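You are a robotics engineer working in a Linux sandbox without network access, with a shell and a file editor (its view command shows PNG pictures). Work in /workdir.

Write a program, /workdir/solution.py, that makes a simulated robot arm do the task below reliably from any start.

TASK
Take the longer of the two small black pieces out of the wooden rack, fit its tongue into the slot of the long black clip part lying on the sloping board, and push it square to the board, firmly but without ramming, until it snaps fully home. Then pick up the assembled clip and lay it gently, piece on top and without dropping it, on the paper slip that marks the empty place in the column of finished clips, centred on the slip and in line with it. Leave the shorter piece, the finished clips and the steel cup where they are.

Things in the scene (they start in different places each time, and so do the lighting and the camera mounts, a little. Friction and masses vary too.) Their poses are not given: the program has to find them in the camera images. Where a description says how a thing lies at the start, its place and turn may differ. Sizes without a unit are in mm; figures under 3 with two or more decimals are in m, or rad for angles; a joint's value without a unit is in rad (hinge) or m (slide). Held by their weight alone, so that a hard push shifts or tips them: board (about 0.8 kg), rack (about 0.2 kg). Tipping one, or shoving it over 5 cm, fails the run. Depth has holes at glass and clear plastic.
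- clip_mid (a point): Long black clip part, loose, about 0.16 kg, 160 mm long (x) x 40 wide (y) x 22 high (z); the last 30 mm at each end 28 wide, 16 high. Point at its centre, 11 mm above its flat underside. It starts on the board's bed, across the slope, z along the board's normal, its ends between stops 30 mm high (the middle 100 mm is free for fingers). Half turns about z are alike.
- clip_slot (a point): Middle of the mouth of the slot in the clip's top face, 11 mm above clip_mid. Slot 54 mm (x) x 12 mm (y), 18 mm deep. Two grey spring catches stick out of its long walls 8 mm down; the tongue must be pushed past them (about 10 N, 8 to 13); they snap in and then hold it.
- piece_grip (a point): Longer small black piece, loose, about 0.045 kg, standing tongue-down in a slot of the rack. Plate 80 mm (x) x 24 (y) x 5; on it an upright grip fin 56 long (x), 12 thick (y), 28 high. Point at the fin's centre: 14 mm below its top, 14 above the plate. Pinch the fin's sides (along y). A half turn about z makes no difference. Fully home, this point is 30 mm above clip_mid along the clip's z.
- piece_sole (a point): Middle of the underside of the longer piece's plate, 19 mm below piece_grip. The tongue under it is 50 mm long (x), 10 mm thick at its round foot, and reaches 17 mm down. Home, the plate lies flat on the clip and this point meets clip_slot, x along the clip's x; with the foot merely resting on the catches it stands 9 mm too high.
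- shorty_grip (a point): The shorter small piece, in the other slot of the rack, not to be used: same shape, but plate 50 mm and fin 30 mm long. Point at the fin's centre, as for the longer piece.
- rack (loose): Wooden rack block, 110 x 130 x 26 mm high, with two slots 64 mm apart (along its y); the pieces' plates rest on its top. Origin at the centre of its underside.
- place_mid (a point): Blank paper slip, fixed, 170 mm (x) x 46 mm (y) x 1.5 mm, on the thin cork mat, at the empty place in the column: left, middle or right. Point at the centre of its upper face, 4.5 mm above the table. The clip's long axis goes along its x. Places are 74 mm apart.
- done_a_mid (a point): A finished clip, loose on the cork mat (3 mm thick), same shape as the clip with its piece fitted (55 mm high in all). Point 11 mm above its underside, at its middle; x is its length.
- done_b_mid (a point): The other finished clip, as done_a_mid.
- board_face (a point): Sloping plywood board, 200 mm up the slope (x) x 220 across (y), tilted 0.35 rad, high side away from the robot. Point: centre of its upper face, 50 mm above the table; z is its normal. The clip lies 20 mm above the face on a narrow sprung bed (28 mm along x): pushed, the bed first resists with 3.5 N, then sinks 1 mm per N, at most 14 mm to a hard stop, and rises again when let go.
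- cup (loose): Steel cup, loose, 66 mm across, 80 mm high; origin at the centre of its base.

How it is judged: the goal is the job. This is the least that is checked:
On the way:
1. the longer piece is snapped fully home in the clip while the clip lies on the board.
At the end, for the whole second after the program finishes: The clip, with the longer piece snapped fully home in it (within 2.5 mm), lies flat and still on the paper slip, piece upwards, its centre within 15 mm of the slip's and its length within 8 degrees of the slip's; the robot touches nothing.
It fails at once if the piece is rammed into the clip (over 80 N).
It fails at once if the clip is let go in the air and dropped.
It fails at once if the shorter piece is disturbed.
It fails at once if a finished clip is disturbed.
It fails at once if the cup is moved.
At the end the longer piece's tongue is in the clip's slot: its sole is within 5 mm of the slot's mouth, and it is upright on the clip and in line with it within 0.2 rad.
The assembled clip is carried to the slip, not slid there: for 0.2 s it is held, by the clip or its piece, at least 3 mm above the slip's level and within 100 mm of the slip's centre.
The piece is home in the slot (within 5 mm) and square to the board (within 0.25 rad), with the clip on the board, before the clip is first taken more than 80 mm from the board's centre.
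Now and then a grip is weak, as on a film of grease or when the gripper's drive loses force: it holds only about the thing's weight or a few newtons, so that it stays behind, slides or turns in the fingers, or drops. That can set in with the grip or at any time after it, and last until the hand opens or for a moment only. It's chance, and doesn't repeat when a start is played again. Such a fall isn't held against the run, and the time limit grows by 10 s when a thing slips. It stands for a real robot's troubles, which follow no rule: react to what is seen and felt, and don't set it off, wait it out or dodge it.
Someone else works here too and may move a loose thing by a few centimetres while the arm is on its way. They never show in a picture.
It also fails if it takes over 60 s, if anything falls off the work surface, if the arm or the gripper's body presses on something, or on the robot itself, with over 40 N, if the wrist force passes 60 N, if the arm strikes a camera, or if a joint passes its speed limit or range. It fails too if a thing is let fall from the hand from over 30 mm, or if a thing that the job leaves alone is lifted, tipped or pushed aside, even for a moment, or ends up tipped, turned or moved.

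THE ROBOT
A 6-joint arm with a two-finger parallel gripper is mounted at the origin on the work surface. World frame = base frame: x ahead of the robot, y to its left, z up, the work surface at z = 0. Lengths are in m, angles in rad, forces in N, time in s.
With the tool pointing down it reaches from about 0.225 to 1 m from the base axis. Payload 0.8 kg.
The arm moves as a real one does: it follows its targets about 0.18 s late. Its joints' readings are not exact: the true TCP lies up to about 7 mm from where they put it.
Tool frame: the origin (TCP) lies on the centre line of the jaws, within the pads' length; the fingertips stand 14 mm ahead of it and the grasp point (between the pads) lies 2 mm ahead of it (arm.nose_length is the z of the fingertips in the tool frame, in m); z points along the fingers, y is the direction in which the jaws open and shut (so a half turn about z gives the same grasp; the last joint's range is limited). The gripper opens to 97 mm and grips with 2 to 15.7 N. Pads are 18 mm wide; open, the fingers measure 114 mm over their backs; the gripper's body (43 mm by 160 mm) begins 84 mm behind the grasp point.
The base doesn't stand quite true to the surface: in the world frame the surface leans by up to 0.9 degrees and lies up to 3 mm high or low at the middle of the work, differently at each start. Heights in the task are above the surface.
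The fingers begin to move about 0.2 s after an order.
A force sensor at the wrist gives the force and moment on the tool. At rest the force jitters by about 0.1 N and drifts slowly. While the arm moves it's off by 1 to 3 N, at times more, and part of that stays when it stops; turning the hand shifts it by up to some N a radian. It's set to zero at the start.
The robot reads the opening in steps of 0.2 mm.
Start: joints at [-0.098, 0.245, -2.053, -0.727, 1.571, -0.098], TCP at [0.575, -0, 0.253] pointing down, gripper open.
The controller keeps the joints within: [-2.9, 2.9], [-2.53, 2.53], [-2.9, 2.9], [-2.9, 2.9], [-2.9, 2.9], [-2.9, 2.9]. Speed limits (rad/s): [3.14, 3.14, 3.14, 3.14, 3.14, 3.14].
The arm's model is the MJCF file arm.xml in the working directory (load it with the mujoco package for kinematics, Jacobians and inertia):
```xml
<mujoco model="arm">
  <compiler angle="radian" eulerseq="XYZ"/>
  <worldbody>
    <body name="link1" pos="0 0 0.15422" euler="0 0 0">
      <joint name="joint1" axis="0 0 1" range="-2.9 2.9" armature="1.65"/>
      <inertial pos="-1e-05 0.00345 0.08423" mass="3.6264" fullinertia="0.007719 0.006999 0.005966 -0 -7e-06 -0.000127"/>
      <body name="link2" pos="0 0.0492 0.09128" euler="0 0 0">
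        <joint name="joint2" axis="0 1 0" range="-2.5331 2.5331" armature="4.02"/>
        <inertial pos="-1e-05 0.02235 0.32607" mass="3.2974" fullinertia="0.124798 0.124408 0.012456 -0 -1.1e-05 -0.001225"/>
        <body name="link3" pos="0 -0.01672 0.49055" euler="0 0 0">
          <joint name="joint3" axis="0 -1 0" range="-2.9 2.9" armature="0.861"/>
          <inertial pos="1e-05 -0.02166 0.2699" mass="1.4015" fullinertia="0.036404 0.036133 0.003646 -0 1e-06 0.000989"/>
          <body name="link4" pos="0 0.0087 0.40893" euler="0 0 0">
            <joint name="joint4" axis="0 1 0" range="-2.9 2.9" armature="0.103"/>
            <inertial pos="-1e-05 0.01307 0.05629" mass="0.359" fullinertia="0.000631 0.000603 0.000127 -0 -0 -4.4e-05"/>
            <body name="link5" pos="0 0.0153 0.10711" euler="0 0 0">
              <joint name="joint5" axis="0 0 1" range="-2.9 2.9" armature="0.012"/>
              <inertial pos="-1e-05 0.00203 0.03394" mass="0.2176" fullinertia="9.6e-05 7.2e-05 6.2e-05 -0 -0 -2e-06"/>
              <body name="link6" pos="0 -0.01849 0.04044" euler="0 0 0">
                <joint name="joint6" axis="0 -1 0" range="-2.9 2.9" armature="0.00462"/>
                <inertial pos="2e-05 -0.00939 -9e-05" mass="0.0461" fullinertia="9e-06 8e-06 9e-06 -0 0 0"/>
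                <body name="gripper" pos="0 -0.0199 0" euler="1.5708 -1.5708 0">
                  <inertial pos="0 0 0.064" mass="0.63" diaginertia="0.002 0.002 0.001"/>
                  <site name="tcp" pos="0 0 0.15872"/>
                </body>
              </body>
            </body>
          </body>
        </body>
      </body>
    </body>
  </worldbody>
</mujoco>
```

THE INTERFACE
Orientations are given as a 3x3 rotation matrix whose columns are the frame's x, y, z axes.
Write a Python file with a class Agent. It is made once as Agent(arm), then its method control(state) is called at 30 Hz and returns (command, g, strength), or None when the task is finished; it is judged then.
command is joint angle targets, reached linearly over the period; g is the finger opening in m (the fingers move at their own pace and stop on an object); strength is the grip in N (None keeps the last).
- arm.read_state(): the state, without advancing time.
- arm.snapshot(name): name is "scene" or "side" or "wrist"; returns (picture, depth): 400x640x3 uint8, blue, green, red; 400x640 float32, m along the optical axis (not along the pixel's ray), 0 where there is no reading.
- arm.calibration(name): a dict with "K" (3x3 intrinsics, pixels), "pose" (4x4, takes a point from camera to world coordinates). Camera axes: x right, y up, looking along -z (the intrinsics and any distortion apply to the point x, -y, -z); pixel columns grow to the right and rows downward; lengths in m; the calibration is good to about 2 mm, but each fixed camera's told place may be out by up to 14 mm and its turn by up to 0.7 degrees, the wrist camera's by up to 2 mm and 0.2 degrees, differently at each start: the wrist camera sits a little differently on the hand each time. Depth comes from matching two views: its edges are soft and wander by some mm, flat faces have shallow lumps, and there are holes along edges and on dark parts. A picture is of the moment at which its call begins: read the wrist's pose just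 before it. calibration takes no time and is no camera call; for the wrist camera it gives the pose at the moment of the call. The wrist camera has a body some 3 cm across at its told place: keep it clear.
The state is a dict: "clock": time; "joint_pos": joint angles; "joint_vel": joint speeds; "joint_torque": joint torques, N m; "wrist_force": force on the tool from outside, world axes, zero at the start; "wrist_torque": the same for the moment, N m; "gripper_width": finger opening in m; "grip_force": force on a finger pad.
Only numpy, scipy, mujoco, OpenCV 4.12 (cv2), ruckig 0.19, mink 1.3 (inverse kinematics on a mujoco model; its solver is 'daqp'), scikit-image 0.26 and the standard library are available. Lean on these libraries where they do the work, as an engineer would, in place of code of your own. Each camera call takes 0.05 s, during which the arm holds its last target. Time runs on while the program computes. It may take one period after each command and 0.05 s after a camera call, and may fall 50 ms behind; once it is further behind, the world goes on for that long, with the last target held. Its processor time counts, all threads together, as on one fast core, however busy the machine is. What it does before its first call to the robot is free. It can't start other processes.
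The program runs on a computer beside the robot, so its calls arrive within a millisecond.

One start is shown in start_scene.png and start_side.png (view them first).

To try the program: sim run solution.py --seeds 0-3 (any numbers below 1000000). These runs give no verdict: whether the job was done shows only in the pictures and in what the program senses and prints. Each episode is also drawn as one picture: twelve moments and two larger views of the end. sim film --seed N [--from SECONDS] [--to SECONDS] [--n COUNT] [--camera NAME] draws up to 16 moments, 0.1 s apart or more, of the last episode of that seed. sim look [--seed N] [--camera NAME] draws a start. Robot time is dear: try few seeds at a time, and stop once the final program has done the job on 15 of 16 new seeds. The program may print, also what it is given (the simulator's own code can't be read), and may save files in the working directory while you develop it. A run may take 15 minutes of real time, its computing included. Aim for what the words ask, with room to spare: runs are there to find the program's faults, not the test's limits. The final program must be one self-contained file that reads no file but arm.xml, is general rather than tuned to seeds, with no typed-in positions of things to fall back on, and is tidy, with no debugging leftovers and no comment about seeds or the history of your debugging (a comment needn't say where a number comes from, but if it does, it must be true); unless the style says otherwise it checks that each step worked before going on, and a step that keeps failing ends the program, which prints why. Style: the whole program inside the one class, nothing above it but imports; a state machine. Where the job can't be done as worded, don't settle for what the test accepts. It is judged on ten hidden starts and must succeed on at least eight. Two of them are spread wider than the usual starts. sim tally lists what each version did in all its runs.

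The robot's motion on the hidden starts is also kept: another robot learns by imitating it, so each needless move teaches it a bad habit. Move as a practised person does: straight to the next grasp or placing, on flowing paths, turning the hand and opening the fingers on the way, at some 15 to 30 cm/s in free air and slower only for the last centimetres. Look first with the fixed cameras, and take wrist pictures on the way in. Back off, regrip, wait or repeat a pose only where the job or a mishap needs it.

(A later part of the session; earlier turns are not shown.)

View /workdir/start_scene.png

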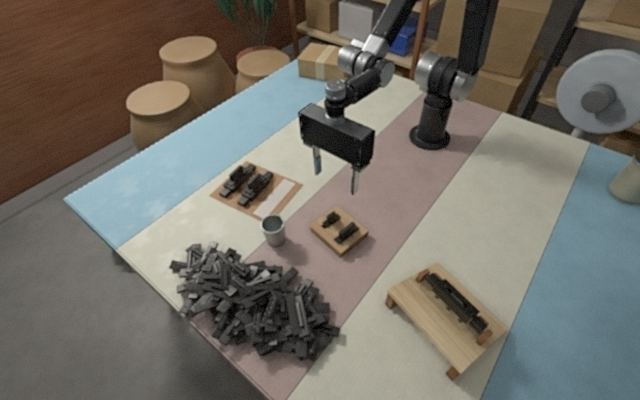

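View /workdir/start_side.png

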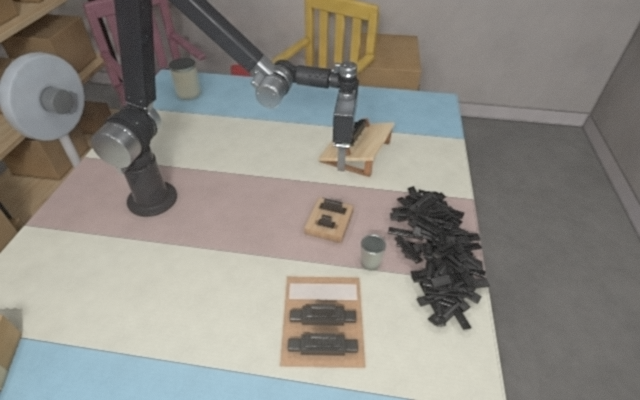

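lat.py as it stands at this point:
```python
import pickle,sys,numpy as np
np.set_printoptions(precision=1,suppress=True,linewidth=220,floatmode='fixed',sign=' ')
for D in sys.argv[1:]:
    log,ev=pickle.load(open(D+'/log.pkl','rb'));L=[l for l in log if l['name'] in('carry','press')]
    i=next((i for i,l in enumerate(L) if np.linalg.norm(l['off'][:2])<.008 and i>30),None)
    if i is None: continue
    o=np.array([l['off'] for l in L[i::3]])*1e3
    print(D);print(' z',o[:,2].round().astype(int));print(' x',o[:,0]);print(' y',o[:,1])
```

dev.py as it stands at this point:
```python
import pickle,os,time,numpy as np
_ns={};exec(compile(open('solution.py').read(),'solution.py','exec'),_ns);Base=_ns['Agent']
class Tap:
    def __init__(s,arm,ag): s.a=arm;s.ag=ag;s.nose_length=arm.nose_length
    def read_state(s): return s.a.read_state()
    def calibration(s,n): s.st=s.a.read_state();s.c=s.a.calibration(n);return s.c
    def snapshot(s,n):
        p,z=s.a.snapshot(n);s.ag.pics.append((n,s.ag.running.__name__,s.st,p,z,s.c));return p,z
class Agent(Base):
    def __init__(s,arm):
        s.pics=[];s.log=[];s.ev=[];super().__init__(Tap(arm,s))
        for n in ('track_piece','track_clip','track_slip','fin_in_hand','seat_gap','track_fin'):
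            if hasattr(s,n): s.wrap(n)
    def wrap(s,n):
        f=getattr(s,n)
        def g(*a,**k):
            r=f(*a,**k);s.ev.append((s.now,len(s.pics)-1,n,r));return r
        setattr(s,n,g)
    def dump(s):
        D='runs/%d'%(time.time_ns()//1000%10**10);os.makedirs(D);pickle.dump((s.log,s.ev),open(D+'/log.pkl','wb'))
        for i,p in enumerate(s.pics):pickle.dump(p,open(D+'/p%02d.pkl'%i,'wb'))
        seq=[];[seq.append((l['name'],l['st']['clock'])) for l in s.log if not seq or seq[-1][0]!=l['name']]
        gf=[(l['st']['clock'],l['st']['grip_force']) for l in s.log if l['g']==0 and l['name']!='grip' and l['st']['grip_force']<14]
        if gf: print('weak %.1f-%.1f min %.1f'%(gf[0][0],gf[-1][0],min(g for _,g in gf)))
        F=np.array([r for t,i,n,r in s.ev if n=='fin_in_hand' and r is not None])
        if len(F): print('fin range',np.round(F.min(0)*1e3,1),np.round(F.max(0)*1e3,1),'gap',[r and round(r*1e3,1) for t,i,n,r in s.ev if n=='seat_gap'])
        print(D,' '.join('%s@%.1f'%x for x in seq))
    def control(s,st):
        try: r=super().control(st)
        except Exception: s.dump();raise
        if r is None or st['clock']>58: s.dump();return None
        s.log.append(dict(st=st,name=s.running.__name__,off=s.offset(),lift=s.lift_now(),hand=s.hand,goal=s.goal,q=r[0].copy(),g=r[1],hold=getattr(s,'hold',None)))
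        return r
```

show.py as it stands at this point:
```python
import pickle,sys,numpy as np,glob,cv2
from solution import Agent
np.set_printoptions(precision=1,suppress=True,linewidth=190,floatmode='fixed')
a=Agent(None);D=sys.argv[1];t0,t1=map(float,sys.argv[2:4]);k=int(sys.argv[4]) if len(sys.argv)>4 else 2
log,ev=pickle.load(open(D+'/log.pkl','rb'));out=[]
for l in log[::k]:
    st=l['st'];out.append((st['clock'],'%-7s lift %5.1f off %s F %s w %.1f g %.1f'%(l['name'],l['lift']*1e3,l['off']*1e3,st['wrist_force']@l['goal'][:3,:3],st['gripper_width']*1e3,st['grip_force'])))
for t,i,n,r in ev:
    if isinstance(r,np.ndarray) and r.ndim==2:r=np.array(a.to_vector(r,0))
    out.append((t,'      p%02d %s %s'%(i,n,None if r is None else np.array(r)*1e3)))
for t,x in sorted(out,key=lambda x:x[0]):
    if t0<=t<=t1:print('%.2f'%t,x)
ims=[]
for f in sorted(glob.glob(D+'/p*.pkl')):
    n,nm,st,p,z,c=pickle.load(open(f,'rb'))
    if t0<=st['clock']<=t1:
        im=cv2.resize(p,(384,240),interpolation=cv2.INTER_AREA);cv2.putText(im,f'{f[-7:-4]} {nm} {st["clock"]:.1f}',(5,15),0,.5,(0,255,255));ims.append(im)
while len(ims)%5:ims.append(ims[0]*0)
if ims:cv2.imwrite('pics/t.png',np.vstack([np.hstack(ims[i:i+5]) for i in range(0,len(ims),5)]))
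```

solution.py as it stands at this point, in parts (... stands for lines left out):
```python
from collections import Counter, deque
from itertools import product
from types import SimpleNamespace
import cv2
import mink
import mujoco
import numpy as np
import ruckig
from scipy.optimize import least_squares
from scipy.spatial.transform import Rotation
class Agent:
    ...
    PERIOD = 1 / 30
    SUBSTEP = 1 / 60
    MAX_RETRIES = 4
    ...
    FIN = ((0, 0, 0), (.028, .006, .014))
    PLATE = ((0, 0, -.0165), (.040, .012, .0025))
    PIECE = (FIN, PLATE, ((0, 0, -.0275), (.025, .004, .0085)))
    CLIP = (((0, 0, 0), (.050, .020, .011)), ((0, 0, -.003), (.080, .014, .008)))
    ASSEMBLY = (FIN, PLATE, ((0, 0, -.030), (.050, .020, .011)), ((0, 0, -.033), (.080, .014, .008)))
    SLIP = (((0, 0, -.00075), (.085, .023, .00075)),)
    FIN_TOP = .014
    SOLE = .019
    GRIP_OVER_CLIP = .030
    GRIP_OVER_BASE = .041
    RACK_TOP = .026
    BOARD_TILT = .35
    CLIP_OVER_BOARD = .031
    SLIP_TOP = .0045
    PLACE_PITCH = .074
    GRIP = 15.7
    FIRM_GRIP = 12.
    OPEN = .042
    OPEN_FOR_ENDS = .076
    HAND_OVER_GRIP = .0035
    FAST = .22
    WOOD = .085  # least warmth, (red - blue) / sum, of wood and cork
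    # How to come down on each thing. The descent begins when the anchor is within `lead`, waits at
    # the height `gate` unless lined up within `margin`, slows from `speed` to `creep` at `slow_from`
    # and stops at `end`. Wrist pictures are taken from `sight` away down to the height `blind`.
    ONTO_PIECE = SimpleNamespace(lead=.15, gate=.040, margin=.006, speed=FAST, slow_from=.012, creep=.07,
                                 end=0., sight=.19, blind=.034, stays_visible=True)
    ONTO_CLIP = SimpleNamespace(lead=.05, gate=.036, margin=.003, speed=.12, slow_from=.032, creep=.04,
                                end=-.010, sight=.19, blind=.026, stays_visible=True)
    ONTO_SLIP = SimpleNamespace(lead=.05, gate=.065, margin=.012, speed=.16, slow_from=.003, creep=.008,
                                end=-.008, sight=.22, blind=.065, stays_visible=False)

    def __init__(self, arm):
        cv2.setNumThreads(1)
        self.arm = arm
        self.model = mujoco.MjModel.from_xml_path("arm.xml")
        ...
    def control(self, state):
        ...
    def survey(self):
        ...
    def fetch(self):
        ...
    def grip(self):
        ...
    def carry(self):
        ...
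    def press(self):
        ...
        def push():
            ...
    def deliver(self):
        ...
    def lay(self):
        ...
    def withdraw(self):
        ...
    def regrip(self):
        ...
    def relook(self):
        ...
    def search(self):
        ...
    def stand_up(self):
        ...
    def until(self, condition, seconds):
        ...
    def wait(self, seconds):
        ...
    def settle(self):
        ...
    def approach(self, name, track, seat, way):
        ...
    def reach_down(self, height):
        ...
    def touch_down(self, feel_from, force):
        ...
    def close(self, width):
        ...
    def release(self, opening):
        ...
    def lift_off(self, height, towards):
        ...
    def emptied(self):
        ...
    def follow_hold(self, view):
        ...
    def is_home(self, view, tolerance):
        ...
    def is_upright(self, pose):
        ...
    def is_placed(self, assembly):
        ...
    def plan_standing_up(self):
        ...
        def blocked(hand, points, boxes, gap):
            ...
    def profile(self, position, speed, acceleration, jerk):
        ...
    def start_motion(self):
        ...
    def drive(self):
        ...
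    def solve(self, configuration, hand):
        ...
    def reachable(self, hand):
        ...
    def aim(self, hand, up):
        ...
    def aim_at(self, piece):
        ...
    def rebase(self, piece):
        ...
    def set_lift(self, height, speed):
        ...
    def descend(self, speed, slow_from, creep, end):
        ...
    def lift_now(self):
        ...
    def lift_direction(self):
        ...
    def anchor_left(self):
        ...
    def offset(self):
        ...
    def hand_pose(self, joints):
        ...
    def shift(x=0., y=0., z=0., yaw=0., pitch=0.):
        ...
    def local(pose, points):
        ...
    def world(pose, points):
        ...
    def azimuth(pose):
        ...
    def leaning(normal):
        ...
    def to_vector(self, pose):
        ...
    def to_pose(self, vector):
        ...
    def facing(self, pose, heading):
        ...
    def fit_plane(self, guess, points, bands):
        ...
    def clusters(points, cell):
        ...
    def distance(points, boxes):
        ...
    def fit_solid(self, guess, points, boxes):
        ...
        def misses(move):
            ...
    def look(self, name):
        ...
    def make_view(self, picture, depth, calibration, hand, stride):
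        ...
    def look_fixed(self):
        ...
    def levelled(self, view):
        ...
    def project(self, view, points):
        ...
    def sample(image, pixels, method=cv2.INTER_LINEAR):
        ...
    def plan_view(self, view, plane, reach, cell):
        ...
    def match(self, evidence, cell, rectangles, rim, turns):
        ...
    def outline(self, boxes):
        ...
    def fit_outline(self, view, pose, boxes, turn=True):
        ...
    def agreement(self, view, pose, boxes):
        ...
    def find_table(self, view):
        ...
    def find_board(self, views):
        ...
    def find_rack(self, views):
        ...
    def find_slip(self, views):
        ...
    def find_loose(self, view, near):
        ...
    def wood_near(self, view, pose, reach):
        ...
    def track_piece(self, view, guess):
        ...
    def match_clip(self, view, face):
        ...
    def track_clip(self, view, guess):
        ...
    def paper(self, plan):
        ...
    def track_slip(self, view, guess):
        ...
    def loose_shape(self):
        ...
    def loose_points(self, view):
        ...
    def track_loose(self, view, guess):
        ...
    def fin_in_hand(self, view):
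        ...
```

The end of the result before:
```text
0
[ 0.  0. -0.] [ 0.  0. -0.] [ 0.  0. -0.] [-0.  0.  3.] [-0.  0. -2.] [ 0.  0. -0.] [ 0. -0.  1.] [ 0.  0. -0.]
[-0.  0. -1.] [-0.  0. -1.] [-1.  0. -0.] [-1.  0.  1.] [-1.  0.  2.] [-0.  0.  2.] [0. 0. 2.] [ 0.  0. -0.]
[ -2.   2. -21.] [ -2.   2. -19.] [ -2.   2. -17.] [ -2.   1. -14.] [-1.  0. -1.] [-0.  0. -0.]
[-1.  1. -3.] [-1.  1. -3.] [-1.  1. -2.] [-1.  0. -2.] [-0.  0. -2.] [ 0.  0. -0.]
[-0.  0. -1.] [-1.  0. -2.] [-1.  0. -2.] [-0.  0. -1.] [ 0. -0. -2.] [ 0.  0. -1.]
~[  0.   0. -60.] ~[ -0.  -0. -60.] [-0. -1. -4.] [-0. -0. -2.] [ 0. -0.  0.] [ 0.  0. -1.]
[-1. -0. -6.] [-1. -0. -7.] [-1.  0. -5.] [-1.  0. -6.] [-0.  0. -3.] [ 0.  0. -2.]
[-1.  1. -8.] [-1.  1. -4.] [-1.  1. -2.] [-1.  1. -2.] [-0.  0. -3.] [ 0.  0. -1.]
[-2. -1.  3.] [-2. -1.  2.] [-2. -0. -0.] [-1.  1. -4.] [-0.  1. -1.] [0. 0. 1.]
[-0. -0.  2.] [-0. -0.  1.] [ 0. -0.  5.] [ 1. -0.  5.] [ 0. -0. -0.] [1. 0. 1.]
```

```bash
cd /workdir; mkdir -p old; mv runs/* old/; python - <<'E'
s=open('dev.py').read()
s=s.replace("'seat_gap','track_fin'","'is_home','track_loose','find_loose'")
s=s.replace(""",'gap',[r and round(r*1e3,1) for t,i,n,r in s.ev if n=='seat_gap'])""",""")
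        L=[r for t,i,n,r in s.ev if n in('track_loose','find_loose') and r is not None]
        if L and s.assembled: T=np.linalg.inv(s.slip)@L[-1];print('on slip',np.round(T[:3,3]*1e3,1),'yaw %.3f'%T[1,0],'lay force %.1f'%max([l['st']['wrist_force'][2] for l in s.log if l['name']=='lay']+[0]))""")
s=s.replace("        return r\n\n","        return r\n") 
s=s.rstrip()
assert s.endswith("return r")
s=s[:-len("return r")]+"""return s.fault(st,r)
    FAULT=None
    def fault(s,st,r):
        if not s.FAULT: return r
        name,delay=s.FAULT
        if s.running.__name__==name and not hasattr(s,'t0'): s.t0=st['clock']+delay
        if hasattr(s,'t0') and s.t0<=st['clock']<s.t0+.14: return r[0],.018,r[2]
        return r
"""
open('dev.py','w').write(s)
s=open('show.py').read().replace("a.to_vector(r,0)","a.to_vector(r)")
open('show.py','w').write(s)
E
sim run dev.py --seeds 10-13; python lat.py runs/*
```

```text
seed 10: ran (13.11 s, 0.11 s of it while the program computed)
  peaks (forces smoothed over 0.04 s; joint_speed as a share of its limit): {'wrist_N': 15.1, 'joint_speed': 0.19}
  printed:
    Done: the assembled clip lies on the slip.
    fin range [-0.  -3.1 -0.6] [ 0.9 -2.5  9.5]
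    on slip [ 0.2 -0.5 41.9] yaw -0.005 lay force 10.3
    runs/5199649895 fetch@0.0 grip@1.7 carry@2.2 press@4.9 deliver@6.4 lay@9.8 withdraw@11.0
seed 11: ran (14.45 s, 0.12 s of it while the program computed)
  peaks (forces smoothed over 0.04 s; joint_speed as a share of its limit): {'wrist_N': 14.96, 'joint_speed': 0.23}
  printed:
    Done: the assembled clip lies on the slip.
    fin range [-0.6 -3.5  0.4] [ 0.8 -2.9  7.7]
    on slip [-1.6 -0.8 41.5] yaw -0.018 lay force 7.7
    runs/5204700023 fetch@0.0 grip@1.8 carry@2.2 press@5.5 deliver@6.8 lay@11.1 withdraw@12.3
seed 12: ran (13.87 s, 0.12 s of it while the program computed)
  peaks (forces smoothed over 0.04 s; joint_speed as a share of its limit): {'wrist_N': 14.42, 'joint_speed': 0.22}
  printed:
    Done: the assembled clip lies on the slip.
    fin range [ 0.1 -3.7 -0.7] [ 0.9 -3.1  4.4]
    on slip [-0.1 -0.8 41.5] yaw -0.004 lay force 8.3
    runs/5200077357 fetch@0.0 grip@1.8 carry@2.3 press@5.4 deliver@6.9 lay@10.5 withdraw@11.7
seed 13: ran (12.97 s, 0.12 s of it while the program computed)
  peaks (forces smoothed over 0.04 s; joint_speed as a share of its limit): {'wrist_N': 18.46, 'joint_speed': 0.41}
  printed:
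    Done: the assembled clip lies on the slip.
    fin range [-0.4 -3.7  0.2] [ 1.  -3.1  4.9]
    on slip [-1.7  0.2 41.5] yaw -0.006 lay force 17.8
    runs/5199661510 fetch@0.0 grip@1.7 carry@2.2 press@5.0 deliver@6.4 lay@9.6 withdraw@10.8
seed 10 drawn, picture: /workdir/pics/film_24_10.png
seed 11 drawn, picture: /workdir/pics/film_24_11.png
seed 12 drawn, picture: /workdir/pics/film_24_12.png
seed 13 drawn, picture: /workdir/pics/film_24_13.png
4 run
runs/5199649895
 z [ 67  58  40  34  28  24  20  15  11   8   4   1  -3  -6  -9 -10 -11 -11 -12 -13]
 x [ 1.1 -0.0 -2.3 -1.9 -1.4 -1.0 -0.5 -0.3 -0.1  0.2  0.4  1.3  2.1  2.1  2.1  2.1  2.1  2.4  2.8  3.1]
 y [-6.4 -3.2 -0.8  0.5  2.1  2.0  1.4  0.7  0.2  0.1  0.3  0.3  0.5  0.6  0.6  0.6  0.6  0.6  0.6  0.5]
runs/5199661510
 z [ 59  48  35  30  24  20  16  12   8   5   1  -3  -6  -9 -10 -11 -12 -12]
 x [-5.8 -3.4 -2.1 -1.3 -0.9 -0.8 -0.6 -0.7 -0.2 -0.0  0.2  0.5  0.7  0.8  0.8  0.8  0.8  1.4]
 y [-2.6 -1.2 -0.3  0.1  0.6  0.8  1.1  1.4  1.6  1.8  1.8  1.8  1.8  1.8  1.9  1.9  1.9  2.0]
runs/5200077357
 z [ 67  57  40  34  28  24  20  15  11   7   4   0  -3  -7  -9 -10 -11 -12 -12 -13]
 x [-1.6 -0.6 -1.7 -1.4 -1.3 -1.1 -0.7 -0.4 -0.2  0.1  0.3  1.2  2.0  1.9  1.9  1.9  1.9  2.4  2.7  3.0]
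 y [-7.8 -3.8 -1.3 -0.0  1.4  2.0  1.6  0.9  0.3  0.2  0.3  0.5  0.8  0.8  0.8  0.8  0.9  0.9  1.0  1.0]
runs/5204700023
 z [ 69  59  42  36  29  25  21  17  12   8   5   1  -2  -6  -9 -10 -11 -12]
 x [ 2.3  1.1 -2.7 -2.8 -2.3 -1.2 -0.5 -0.2  0.0 -0.0  0.0  0.2  0.5  0.8  0.8  0.8  0.8  0.8]
 y [-6.7 -3.0 -1.6  0.1  0.4  0.4  0.3  0.1 -0.0 -0.1  0.0  0.2  0.5  0.9  0.9  1.0  1.0  1.0]
```

```bash
cd /workdir; python show.py runs/5199661510 9.3 11.1 2 | grep -v fin_in; cat > spd.py <<'E'
import pickle,sys,numpy as np,cv2
W,H=1800,260;rows=[]
for D in sys.argv[1:]:
    log,ev=pickle.load(open(D+'/log.pkl','rb'));t=np.array([l['st']['clock'] for l in log]);p=np.array([l['hand'][:3,3] for l in log])
    v=np.linalg.norm(np.diff(p,axis=0),axis=1)/np.diff(t);im=np.full((H,W,3),255,'u1');k=1300/max(13,t[-1])
    for y in (0,.1,.2,.3):cv2.line(im,(0,int(H-10-y*700)),(1300,int(H-10-y*700)),(200,200,200))
    cv2.polylines(im,[np.c_[t[1:]*k,H-10-v*700].astype('i4')],False,(0,0,200),1,16);cv2.polylines(im,[np.c_[t*k,H-10-p[:,2]*700].astype('i4')],False,(200,0,0),1,16)
    cv2.polylines(im,[np.c_[1550-p[:,1]*550,H-10-p[:,2]*800].astype('i4')],False,(0,120,0),1,16)
    for i,l in enumerate(log):
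        if i==0 or l['name']!=log[i-1]['name']:cv2.putText(im,l['name'],(int(t[i]*k),15+15*(i%2)),0,.45,(0,0,0))
    rows.append(im)
cv2.imwrite('pics/s.png',np.vstack(rows))
E
python spd.py runs/*
```

View /workdir/pics/s.png

```text
9.33 deliver lift  65.8 off [10.5  7.6 89.7] F [-0.6 -0.3 -2.1] w 11.9 g 15.7
9.40 deliver lift  61.9 off [ 9.7  1.8 83.6] F [-0.1 -0.1 -1.4] w 11.9 g 15.7
9.43       p23 track_slip None
9.52 deliver lift  51.8 off [ 5.5 -1.0 71.0] F [ 0.7 -0.9 -1.9] w 11.9 g 15.7
9.58 deliver lift  42.3 off [ 3.6 -0.8 65.7] F [-0.3  0.7 -1.0] w 11.9 g 15.7
9.65 lay     lift  31.7 off [ 2.9 -0.8 60.1] F [ 0.3  0.6 -1.3] w 11.9 g 15.7
9.72 lay     lift  21.2 off [ 2.9 -1.0 52.8] F [ 1.1 -0.2 -0.3] w 11.9 g 15.7
9.78 lay     lift  12.3 off [ 2.9 -1.1 43.8] F [ 0.3  0.8 -0.0] w 11.9 g 15.7
9.85 lay     lift   6.4 off [ 2.8 -1.1 33.9] F [ 0.4  1.1 -1.2] w 11.9 g 15.7
9.92 lay     lift   3.8 off [ 2.5 -1.0 24.0] F [ 1.0  0.1 -1.6] w 11.9 g 15.7
9.98 lay     lift   3.0 off [ 2.1 -0.7 15.5] F [ 0.2  0.2 -1.7] w 11.9 g 15.7
10.05 lay     lift   2.5 off [ 1.7 -0.5  9.4] F [-0.2  0.6 -2.2] w 11.9 g 15.7
10.12 lay     lift   1.9 off [ 1.3 -0.4  5.9] F [ 0.4  0.1 -1.6] w 11.9 g 15.7
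10.18 lay     lift   1.4 off [ 1.0 -0.3  4.2] F [ 0.5  0.6 -2.2] w 11.9 g 15.7
10.25 lay     lift   0.9 off [ 0.9 -0.3  3.4] F [ 0.7  0.5 -1.6] w 11.9 g 15.7
10.32 lay     lift   0.3 off [ 0.8 -0.3  2.8] F [ 0.1  0.4 -1.7] w 11.9 g 15.7
10.38 lay     lift  -0.2 off [ 0.7 -0.3  2.2] F [ 0.2  0.2 -1.5] w 11.9 g 15.7
10.45 lay     lift  -0.7 off [ 0.5 -0.2  1.5] F [ 0.2  0.3 -1.4] w 11.9 g 15.7
10.52 lay     lift  -1.3 off [ 0.4 -0.2  0.9] F [ 0.3  0.1 -1.2] w 11.9 g 15.7
10.58 lay     lift  -1.8 off [ 0.3 -0.2  0.4] F [-4.7  2.9 10.6] w 11.9 g 15.7
10.65 lay     lift  -1.4 off [ 0.3 -0.2  0.4] F [-5.1  3.3 13.9] w 11.9 g 15.7
10.72 lay     lift  -0.1 off [ 0.3 -0.2  0.4] F [-6.2  4.2 17.7] w 11.9 g 15.7
10.78 lay     lift   0.4 off [ 0.3 -0.1  0.4] F [-5.8  3.9 17.1] w 11.9 g 15.7
10.85 withdraw lift   0.5 off [ 0.3 -0.2  0.2] F [ 0.9 -0.1  0.2] w 16.9 g 0.0
10.92 withdraw lift   1.9 off [-0.2  0.2 -0.2] F [0.9 0.4 0.6] w 25.7 g 0.0
10.98 withdraw lift   6.3 off [-0.6  0.4 -0.6] F [0.7 0.4 0.2] w 35.2 g 0.0
11.05 withdraw lift  14.2 off [-1.4  0.9 -1.2] F [ 0.3  0.9 -0.2] w 40.3 g 0.0
```

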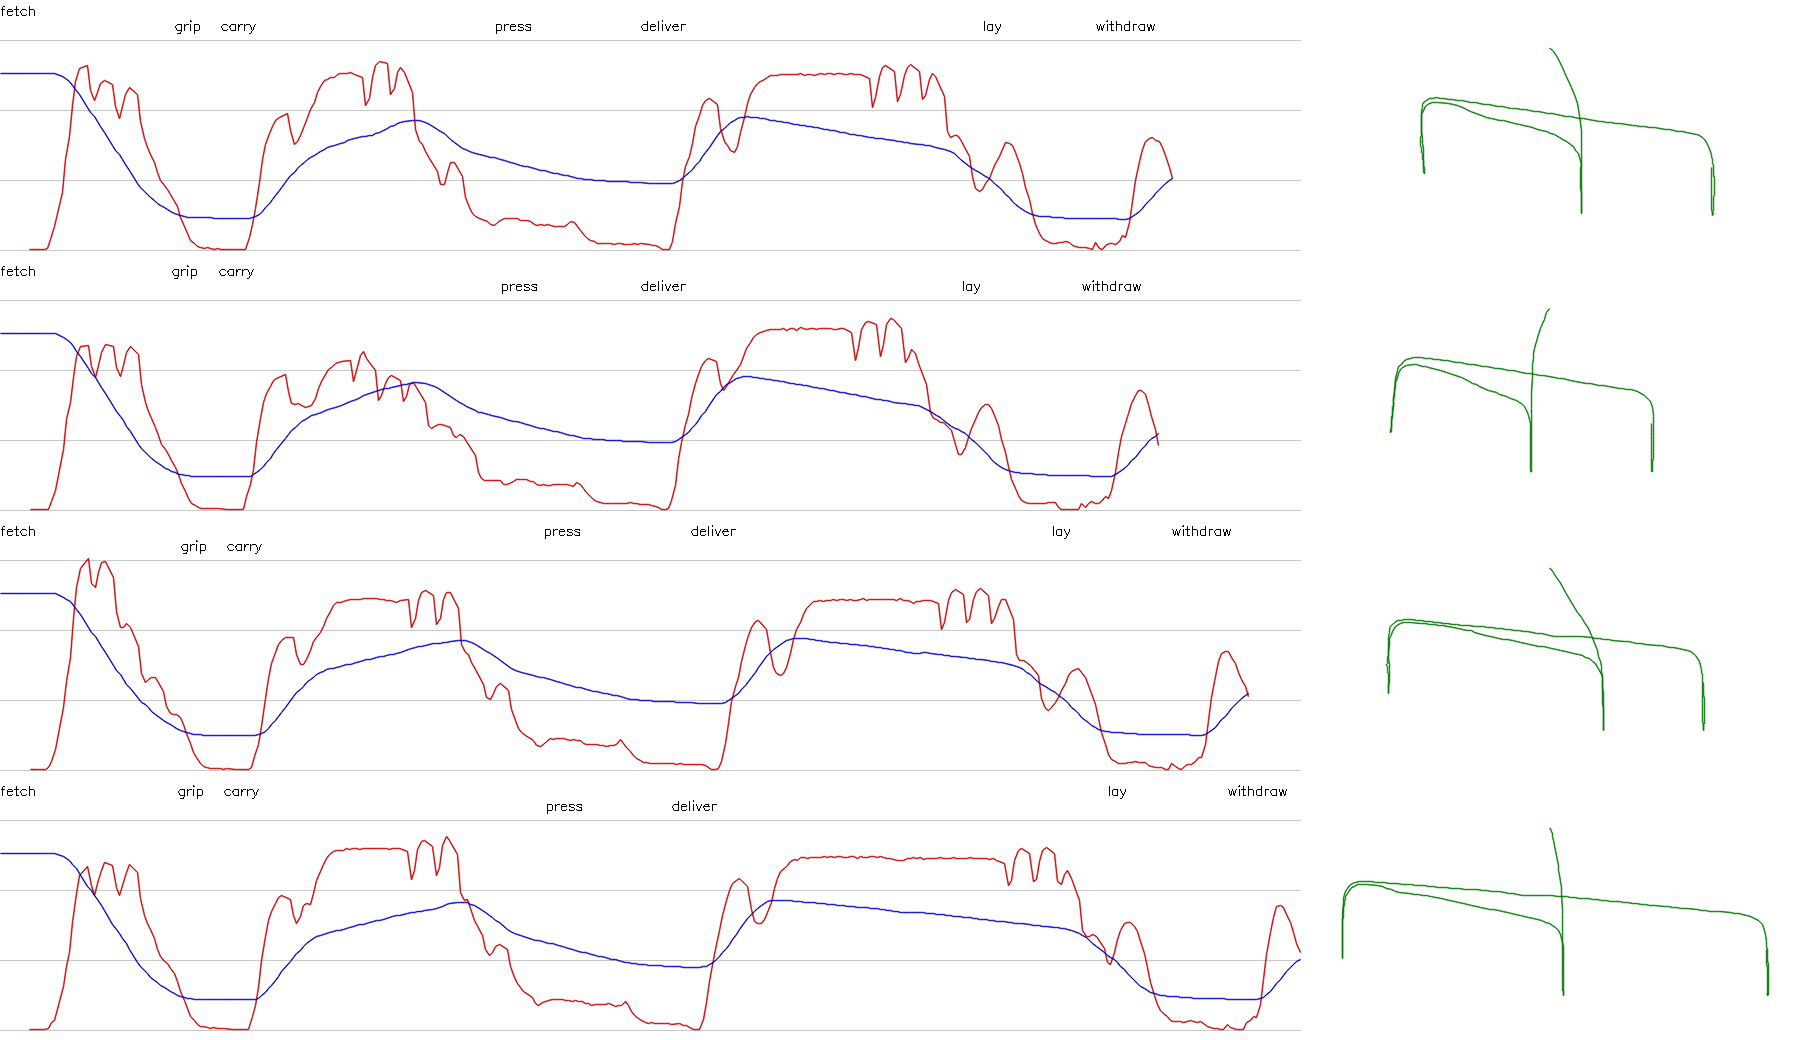

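```bash
cd /workdir; mv runs/* old/; sed -i 's/gate=.065, margin=.012, speed=.16, slow_from=.003, creep=.008/gate=.065, margin=.018, speed=.16, slow_from=.0025, creep=.006/; s/lead=.05, gate=.065/lead=.04, gate=.065/' solution.py
cat > mk.sh <<'E'
sed "s/FAULT=None/FAULT=('$1',$2)/" dev.py > fault_$1_$2.py; sim run fault_$1_$2.py --seeds $3 | grep -v -e 'fin range' -e '^ *printed' -e ' run$'
E
bash mk.sh carry 0.0 10; bash mk.sh deliver 0.1 10; bash mk.sh carry 1.0 12; bash mk.sh deliver 1.5 11
```

```text
seed 10: ran (14.36 s, 0.11 s of it while the program computed)
  peaks (forces smoothed over 0.04 s; joint_speed as a share of its limit): {'wrist_N': 14.92, 'joint_speed': 0.2}
    6.4 s: the grip is too weak to carry the clip; going to 'regrip'.
    Done: the assembled clip lies on the slip.
    weak 2.5-2.6 min 0.0
    on slip [-0.1 -0.7 41.9] yaw -0.002 lay force 8.6
    runs/5253981740 fetch@0.0 grip@1.7 carry@2.2 press@5.0 regrip@6.4 grip@7.5 deliver@7.9 lay@11.2 withdraw@12.2
seed 10 drawn, picture: /workdir/pics/film_25_10.png
seed 10: ran (12.97 s, 0.11 s of it while the program computed)
  peaks (forces smoothed over 0.04 s; joint_speed as a share of its limit): {'wrist_N': 15.1, 'joint_speed': 0.19}
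    Done: the assembled clip lies on the slip.
    weak 6.8-6.9 min 0.1
    on slip [ 0.1 -0.9 41.9] yaw -0.005 lay force 7.4
    runs/5266908742 fetch@0.0 grip@1.7 carry@2.2 press@4.9 deliver@6.4 lay@9.8 withdraw@10.9
seed 10 drawn, picture: /workdir/pics/film_26_10.png
seed 12: ran (32.58 s, 0.6 s of it while the program computed)
  peaks (forces smoothed over 0.04 s; joint_speed as a share of its limit): {'wrist_N': 14.83, 'joint_speed': 0.56}
    3.7 s: the piece slipped from the fingers; going to 'search'.
    14.5 s: the part had fallen over and was stood up; going to 'search'.
    24.3 s: the grip is too weak to carry the clip; going to 'regrip'.
    Done: the assembled clip lies on the slip.
    weak 3.5-23.0 min 0.0
    on slip [-0.9  0.7 41.6] yaw -0.008 lay force 5.3
    runs/5294305417 fetch@0.0 grip@1.8 carry@2.2 search@3.7 stand_up@5.1 search@14.5 fetch@16.7 grip@19.0 carry@19.5 press@22.6 regrip@24.3 grip@25.4 deliver@25.8 lay@29.3 withdraw@30.5
seed 12 drawn, picture: /workdir/pics/film_27_12.png
seed 11: ran (18.72 s, 0.16 s of it while the program computed)
  peaks (forces smoothed over 0.04 s; joint_speed as a share of its limit): {'wrist_N': 16.03, 'joint_speed': 0.29}
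    8.8 s: the clip slipped from the fingers; going to 'search'.
    Done: the assembled clip lies on the slip.
    weak 8.6-8.8 min 0.0
    on slip [-0.5 -0.6 41.5] yaw -0.015 lay force 7.4
    runs/5319483884 fetch@0.0 grip@1.8 carry@2.2 press@5.5 deliver@6.8 search@8.8 fetch@10.1 grip@11.6 deliver@12.1 lay@15.4 withdraw@16.6
seed 11 drawn, picture: /workdir/pics/film_28_11.png
```

```bash
cd /workdir; sim film --seed 12 --from 3.3 --to 17 --n 16; python show.py runs/5294305417 19 26 9 | cut -c1-110; python show.py runs/5294305417 4 17 10| cut -c1-110
```

```text
picture: /workdir/pics/part_0_12.png
19.20 grip    lift  -0.0 off [-0.1  0.0  0.5] F [-0.6  0.9  0.2] w 42.0 g 0.0
19.47       p24 fin_in_hand [ 1.3 -3.6 -0.7]
19.55 carry   lift   1.6 off [ 0.2 -0.0  0.4] F [-0.3  0.6  0.5] w 11.9 g 15.7
19.85 carry   lift  46.7 off [-2.1  0.7  6.5] F [-0.2  0.3 -1.5] w 11.9 g 12.6
20.05       p25 fin_in_hand [ 1.8 -3.3 -6.0]
20.20 carry   lift  89.9 off [ -45.7 -386.5   -1.5] F [ 0.2 -0.2  0.5] w 11.9 g 12.6
20.50 carry   lift  90.0 off [ -29.0 -343.0   26.2] F [1.5 1.0 0.2] w 11.9 g 12.6
20.80 carry   lift  90.0 off [ -23.1 -271.9   39.8] F [ 0.0 -0.7 -0.7] w 11.9 g 12.6
21.10 carry   lift  90.0 off [ -19.4 -200.0   53.3] F [0.1 0.9 2.3] w 11.9 g 12.6
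21.17       p26 fin_in_hand [ 1.4 -3.3 -3.8]
21.17       p26 track_clip [ 573.8  289.7   75.5 1447.7  -56.8 -346.6]
21.42       p27 fin_in_hand [ 1.6 -3.3 -5.1]
21.42       p27 track_clip [ 574.6  292.4   75.3 1440.6  -59.3 -346.2]
21.50 carry   lift  90.0 off [  -1.5 -103.3   71.2] F [ 0.5  1.6 -0.6] w 11.9 g 12.6
21.67       p28 fin_in_hand [ 1.5 -3.3 -5.2]
21.67       p28 track_clip [ 574.9  291.5   75.3 1434.8  -60.7 -346.2]
21.85 carry   lift  69.0 off [ -2.6 -26.0  81.8] F [ 0.5 -0.1  0.8] w 11.9 g 12.6
21.92       p29 fin_in_hand [ 1.7 -3.3 -4.2]
21.92       p29 track_clip [ 575.1  290.6   75.6 1439.7  -62.8 -347.0]
22.17       p30 fin_in_hand [ 1.3 -3.3 -3.3]
22.17       p30 track_clip [ 575.3  290.8   75.9 1441.6  -63.8 -346.6]
22.25 carry   lift  31.4 off [-3.3  0.5 47.1] F [ 0.2 -0.0 -0.5] w 11.9 g 12.6
22.42       p31 fin_in_hand [ 1.6 -3.3 -4.1]
22.42       p31 track_clip [ 575.4  291.0   76.2 1442.7  -63.4 -346.4]
22.60 carry   lift  17.4 off [-1.0  1.2 26.7] F [ 0.2 -0.5 -0.1] w 11.9 g 12.6
22.90 press   lift   5.4 off [ 0.1 -0.1 13.8] F [-0.0 -0.1 -0.3] w 11.9 g 12.6
23.20 press   lift  -6.6 off [0.4 0.1 2.3] F [-2.2 -1.1  6.5] w 11.9 g 15.7
23.50 press   lift -12.4 off [ 1.7  0.8 -7.8] F [-0.3  0.2  5.7] w 11.9 g 15.7
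23.80 press   lift -15.4 off [  1.8   0.8 -11.5] F [-1.5 -0.6  9.7] w 11.9 g 15.7
24.10 press   lift -18.4 off [  2.6   0.9 -14.0] F [-1.3 -1.1 11.8] w 11.9 g 15.7
24.33       p32 fin_in_hand [ 1.4 -1.1  4.4]
24.33       p32 is_home 1000.0
24.45 regrip  lift -16.2 off [  3.3   1.1 -14.2] F [-0.8 -1.6 14.6] w 11.9 g 15.7
24.75 regrip  lift  -1.6 off [  3.6   1.0 -12.9] F [-1.7  0.1 13.4] w 11.9 g 15.7
25.05 regrip  lift   0.0 off [ 5.1  0.0 -3.8] F [1.0 2.0 3.2] w 11.9 g 15.7
25.35 regrip  lift   0.0 off [-0.3 -3.0 -4.4] F [-0.4 -0.8 -0.3] w 21.1 g 0.0
25.65 grip    lift   0.0 off [-0.8 -0.8 -1.2] F [-0.0  0.5  0.7] w 28.2 g 0.0
25.78       p33 fin_in_hand [-0.4 -4.5 -3.5]
26.00 deliver lift  14.0 off [-0.1 -0.8  0.6] F [ 2.5  0.5 -2.3] w 12.1 g 15.5
4.32 search  lift 149.7 off [  8.8 113.1 125.2] F [-0.4  1.3 -1.0] w 53.3 g 0.0
4.65 search  lift 150.0 off [  2.6  76.9 144.9] F [-1.0  0.2 -0.4] w 89.5 g 0.0
4.98 search  lift 150.0 off [ -2.3  13.1 144.3] F [-0.2 -0.5 -1.0] w 90.0 g 0.0
5.12       p11 track_clip None
5.12       p11 find_loose [  515.7    82.3     6.4 -2633.5 -1551.4  -843.1]
5.80 stand_up lift 211.5 off [  1.3 -51.7 211.4] F [-0.6  0.3  0.2] w 90.0 g 0.0
6.13 stand_up lift 211.5 off [  6.0 -48.4 216.7] F [-1.4 -1.1  1.2] w 76.1 g 0.0
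6.47 stand_up lift 211.5 off [  5.6 -33.0 219.9] F [ 0.5  0.2 -0.1] w 76.0 g 0.0
6.80 stand_up lift 209.1 off [  5.2 -17.0 219.6] F [-0.2  1.6  0.6] w 76.0 g 0.0
7.13 stand_up lift 165.6 off [  5.6  -4.0 203.2] F [-1.3  0.3  1.1] w 76.0 g 0.0
7.47 stand_up lift 115.6 off [  6.1  -1.7 154.5] F [-0.1  0.5  0.8] w 76.0 g 0.0
7.80 stand_up lift  65.6 off [  6.7  -1.6 104.0] F [-0.2  1.3  0.7] w 76.0 g 0.0
8.13 stand_up lift  26.5 off [ 3.5 -2.5 52.5] F [-1.3 -0.1 -0.6] w 76.0 g 0.0
8.47 stand_up lift  13.1 off [ 1.1 -1.2 23.7] F [-0.2  0.8 -0.2] w 76.0 g 0.0
8.80 stand_up lift   0.4 off [0.2 0.1 8.4] F [-0.1  0.3  0.0] w 76.0 g 0.0
9.13 stand_up lift  -0.0 off [-0.0  0.1  0.2] F [-0.1  0.4  0.3] w 76.0 g 0.0
9.47 stand_up lift   2.4 off [0.1 0.1 0.2] F [-0.2  0.3  0.8] w 55.9 g 15.7
9.80 stand_up lift  57.7 off [ 2.1  0.7 15.2] F [ 0.4  1.0 -1.4] w 55.9 g 15.7
10.13 stand_up lift  99.8 off [-20.5 173.6  49.6] F [ 0.1  0.2 -0.5] w 55.9 g 15.7
10.47 stand_up lift 100.0 off [-24.4 169.3  68.5] F [ 0.1  1.1 -0.1] w 55.9 g 15.7
10.80 stand_up lift 100.0 off [-23.3 140.7  72.3] F [ 0.3 -0.7 -0.5] w 55.9 g 15.7
11.13 stand_up lift 100.0 off [-18.0 105.5  78.5] F [ 0.9 -0.2  0.4] w 55.9 g 15.7
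11.47 stand_up lift 100.0 off [-12.8  70.1  84.7] F [-1.7 -0.6 -0.1] w 55.9 g 15.7
11.80 stand_up lift 100.0 off [-6.9 34.8 94.1] F [-1.0  0.3 -1.5] w 55.9 g 15.7
12.13 stand_up lift  97.6 off [ -2.3   8.4 100.9] F [0.6 0.4 0.6] w 55.9 g 15.7
12.47 stand_up lift  61.0 off [-0.2  1.8 85.5] F [-0.2  0.4  0.1] w 55.9 g 15.7
12.80 stand_up lift  26.2 off [ 2.3  0.2 46.5] F [-0.8  0.0  0.9] w 55.9 g 15.7
13.13 stand_up lift  19.5 off [ 0.5 -0.0 23.9] F [-0.6  0.5 -0.0] w 55.9 g 15.7
13.47 stand_up lift  13.5 off [ 0.2 -0.0 17.5] F [-0.5  0.1 -0.1] w 55.9 g 15.7
13.80 stand_up lift   7.5 off [-0.3 -0.1 11.2] F [-0.6 -0.3  0.5] w 55.9 g 15.7
14.13 stand_up lift   1.5 off [-0.9 -0.0  5.0] F [ 0.4 -0.0  0.5] w 55.9 g 15.7
14.47 search  lift   3.7 off [-0.7 -0.2  1.6] F [-2.2  0.5 -0.5] w 57.5 g 0.0
14.80 search  lift  36.2 off [-2.1 -0.1  4.9] F [-0.4  0.4  0.2] w 76.0 g 0.0
15.13 search  lift 109.3 off [ 6.9 29.5 62.4] F [-0.9  1.1  0.1] w 76.0 g 0.0
15.47 search  lift 149.8 off [  9.0  26.0 131.9] F [0.1 1.2 0.6] w 90.0 g 0.0
15.80 search  lift 150.0 off [  6.6  20.1 150.2] F [-0.3  0.1 -0.5] w 90.0 g 0.0
16.13 search  lift 150.0 off [  5.2  14.3 150.5] F [-0.2 -0.2  0.2] w 90.0 g 0.0
16.47 search  lift 150.0 off [  4.0   8.5 150.7] F [ 0.3  0.1 -0.2] w 90.0 g 0.0
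16.70       p15 track_clip None
16.70       p15 find_loose [ 532.0  -95.3   44.2 2917.5   -6.1    7.6]
17.00       p16 track_loose [ 531.9  -95.1   44.2 -213.4  -21.9   11.0]
```

View /workdir/pics/part_0_12.png

View /workdir/pics/t.png

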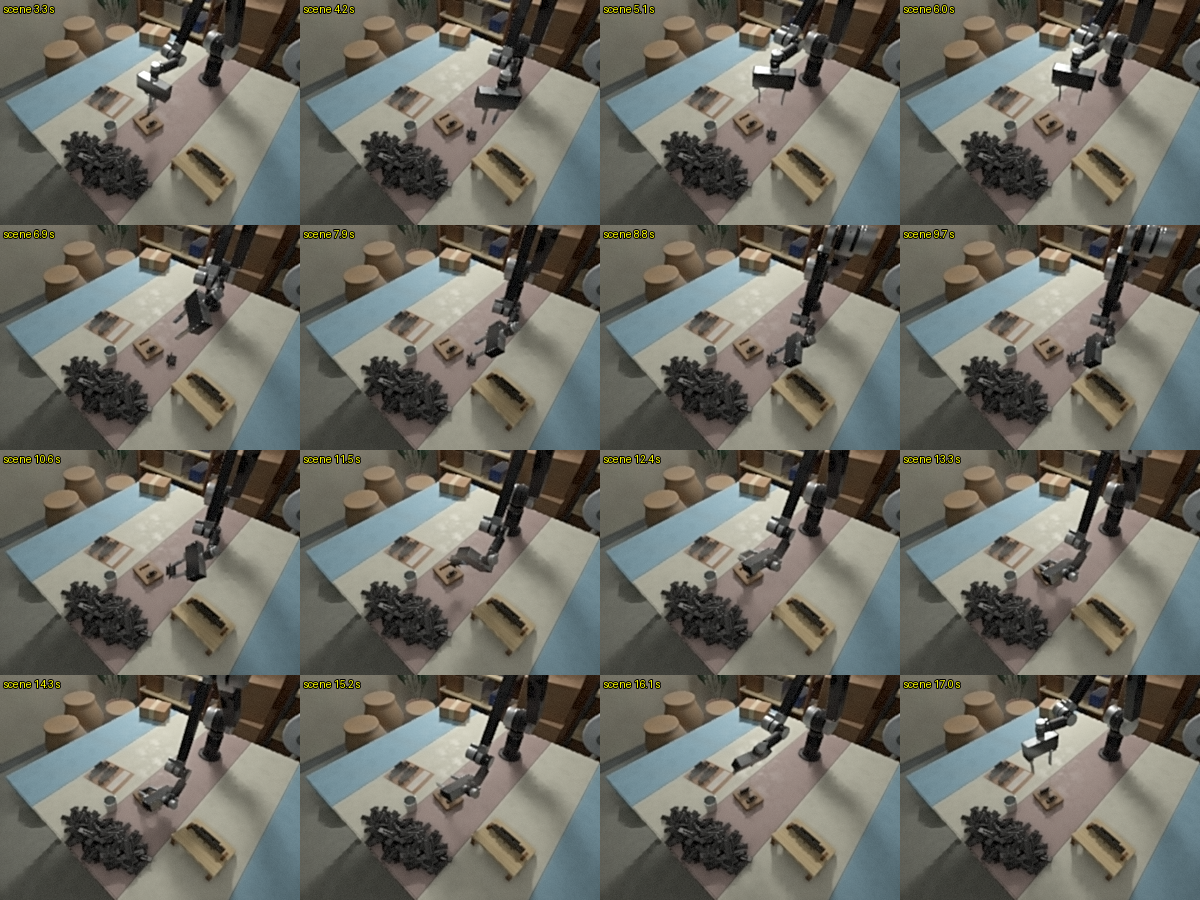

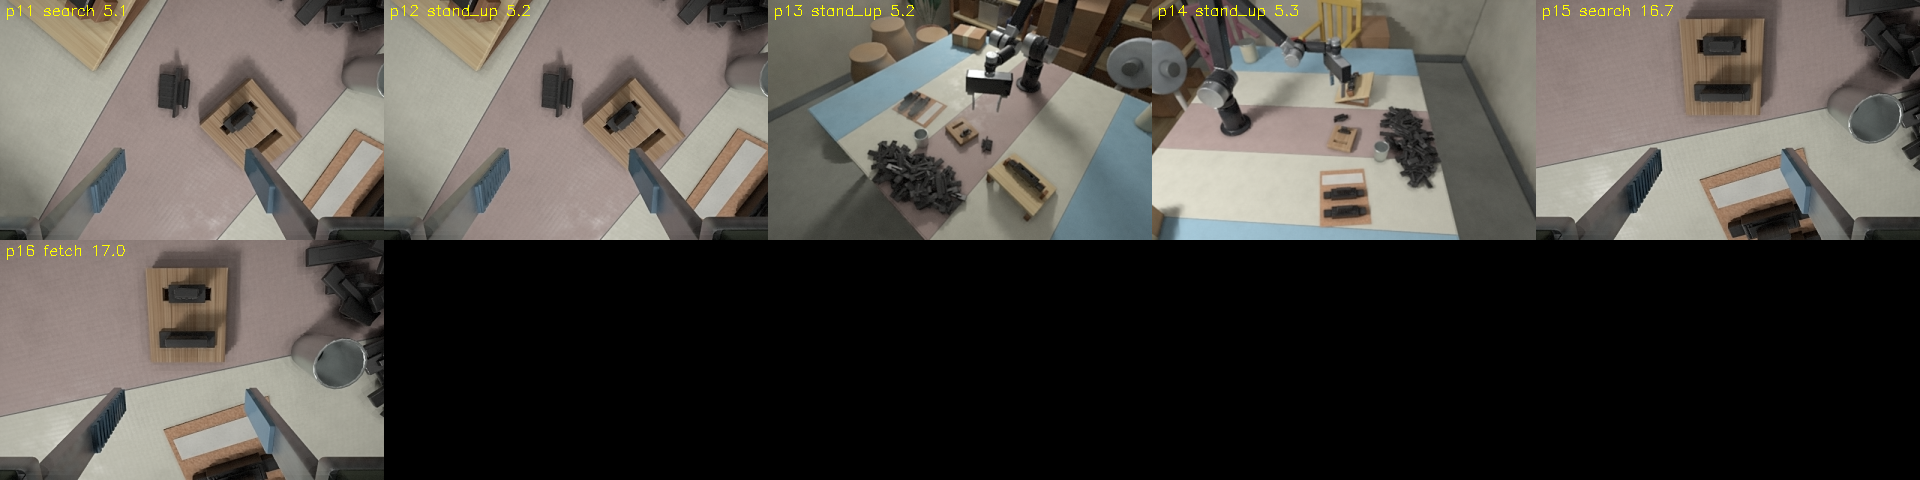

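```bash
cd /workdir; sed -i 's/s.t0+.14/s.t0+.45/' dev.py; bash mk.sh carry 0.0 10 & bash mk.sh deliver 0.1 13 & wait; bash mk.sh carry 1.9 11; bash mk.sh carry 2.5 12; bash mk.sh deliver 0.9 10;  bash mk.sh deliver 2.0 12
```

```text
seed 10: ran (21.15 s, 0.65 s of it while the program computed)
  peaks (forces smoothed over 0.04 s; joint_speed as a share of its limit): {'wrist_N': 14.86, 'joint_speed': 0.2}
    3.0 s: the piece slipped from the fingers; going to 'search'.
    7.2 s: the piece slipped from the fingers; going to 'search'.
    Done: the assembled clip lies on the slip.
    weak 2.5-7.1 min 0.0
    on slip [-0.3 -0.7 41.9] yaw -0.004 lay force 7.7
    runs/5375089080 fetch@0.0 grip@1.7 carry@2.2 search@3.0 fetch@4.5 grip@6.1 carry@6.5 search@7.2 fetch@8.5 grip@9.9 carry@10.4 press@13.1 deliver@14.5 lay@17.9 withdraw@19.0
seed 10 drawn, picture: /workdir/pics/film_30_10.png
seed 13: ran (48.67 s, 0.42 s of it while the program computed)
  peaks (forces smoothed over 0.04 s; joint_speed as a share of its limit): {'wrist_N': 14.52, 'joint_speed': 0.49}
    7.1 s: the clip did not come up with the piece; going to 'carry'.
    7.2 s: the piece slipped from the fingers; going to 'search'.
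    17.0 s: cannot line up with the clip; going to 'relook'.
    24.5 s: cannot line up with the clip; going to 'relook'.
    32.0 s: cannot line up with the clip; going to 'relook'.
    39.6 s: cannot line up with the clip; going to 'relook'.
    Stopping after 4 retries: cannot line up with the clip.
    weak 6.7-7.2 min 0.0
    runs/5408489766 fetch@0.0 grip@1.7 carry@2.2 press@5.0 deliver@6.4 carry@7.1 search@7.2 fetch@8.3 grip@9.9 carry@10.4 relook@17.0 carry@18.5 relook@24.5 carry@26.0 relook@32.0 carry@33.6 relook@39.6 carry@41.1
seed 13 drawn, picture: /workdir/pics/film_29_13.png
seed 11: ran (36.43 s, 0.88 s of it while the program computed)
  peaks (forces smoothed over 0.04 s; joint_speed as a share of its limit): {'wrist_N': 14.93, 'joint_speed': 0.52}
    4.9 s: the piece slipped from the fingers; going to 'search'.
    15.7 s: the part had fallen over and was stood up; going to 'search'.
    21.6 s: the piece slipped from the fingers; going to 'search'.
    Done: the assembled clip lies on the slip.
    weak 4.3-21.5 min 0.0
    on slip [-1.4 -0.9 41.5] yaw 0.001 lay force 6.0
    runs/5455795171 fetch@0.0 grip@1.7 carry@2.2 search@4.9 stand_up@6.3 search@15.7 fetch@17.8 grip@20.6 carry@21.0 search@21.6 fetch@22.3 grip@23.8 carry@24.2 press@27.5 deliver@28.7 lay@33.1 withdraw@34.3
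seed 11 drawn, picture: /workdir/pics/film_31_11.png
seed 12: ran (33.04 s, 0.47 s of it while the program computed)
  peaks (forces smoothed over 0.04 s; joint_speed as a share of its limit): {'wrist_N': 15.23, 'joint_speed': 0.53}
    5.6 s: the piece slipped from the fingers; going to 'search'.
    16.7 s: the part had fallen over and was stood up; going to 'search'.
    Done: the assembled clip lies on the slip.
    weak 5.1-11.7 min 0.0
    on slip [-0.5 -0.6 41.6] yaw 0.006 lay force 6.5
    runs/5485858004 fetch@0.0 grip@1.8 carry@2.2 press@5.4 search@5.6 stand_up@7.1 search@16.7 fetch@18.7 grip@21.0 carry@21.5 press@24.7 deliver@26.2 lay@29.8 withdraw@30.9
seed 12 drawn, picture: /workdir/pics/film_32_12.png
seed 10: ran (11.33 s, 0.6 s of it while the program computed)
  peaks (forces smoothed over 0.04 s; joint_speed as a share of its limit): {'wrist_N': 15.1, 'joint_speed': 0.22}
    8.1 s: the clip slipped from the fingers; going to 'search'.
    Stopping: the fallen part lies where the hand has no room to stand it up.
    weak 7.5-8.0 min 0.0
    on slip [ 10.7 524.5   5.9] yaw -0.786 lay force 0.0
    runs/5497984055 fetch@0.0 grip@1.7 carry@2.2 press@4.9 deliver@6.4 search@8.1
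seed 10 drawn, picture: /workdir/pics/film_33_10.png
seed 12: ran (33.13 s, 0.58 s of it while the program computed)
  peaks (forces smoothed over 0.04 s; joint_speed as a share of its limit): {'wrist_N': 14.72, 'joint_speed': 0.54}
    9.7 s: the clip slipped from the fingers; going to 'search'.
    18.1 s: the part had fallen over and was stood up; going to 'search'.
    28.5 s: the part had fallen over and was stood up; going to 'search'.
    31.0 s: cannot find the clip; going to 'search'.
    Stopping after 4 retries: cannot find the clip.
    weak 9.2-23.5 min 0.0
    on slip [ 45.2 175.   32.5] yaw 0.060 lay force 0.0
    runs/5527018158 fetch@0.0 grip@1.8 carry@2.2 press@5.4 deliver@6.9 search@9.7 stand_up@11.0 search@18.1 stand_up@20.0 search@28.5
seed 12 drawn, picture: /workdir/pics/film_34_12.png
```

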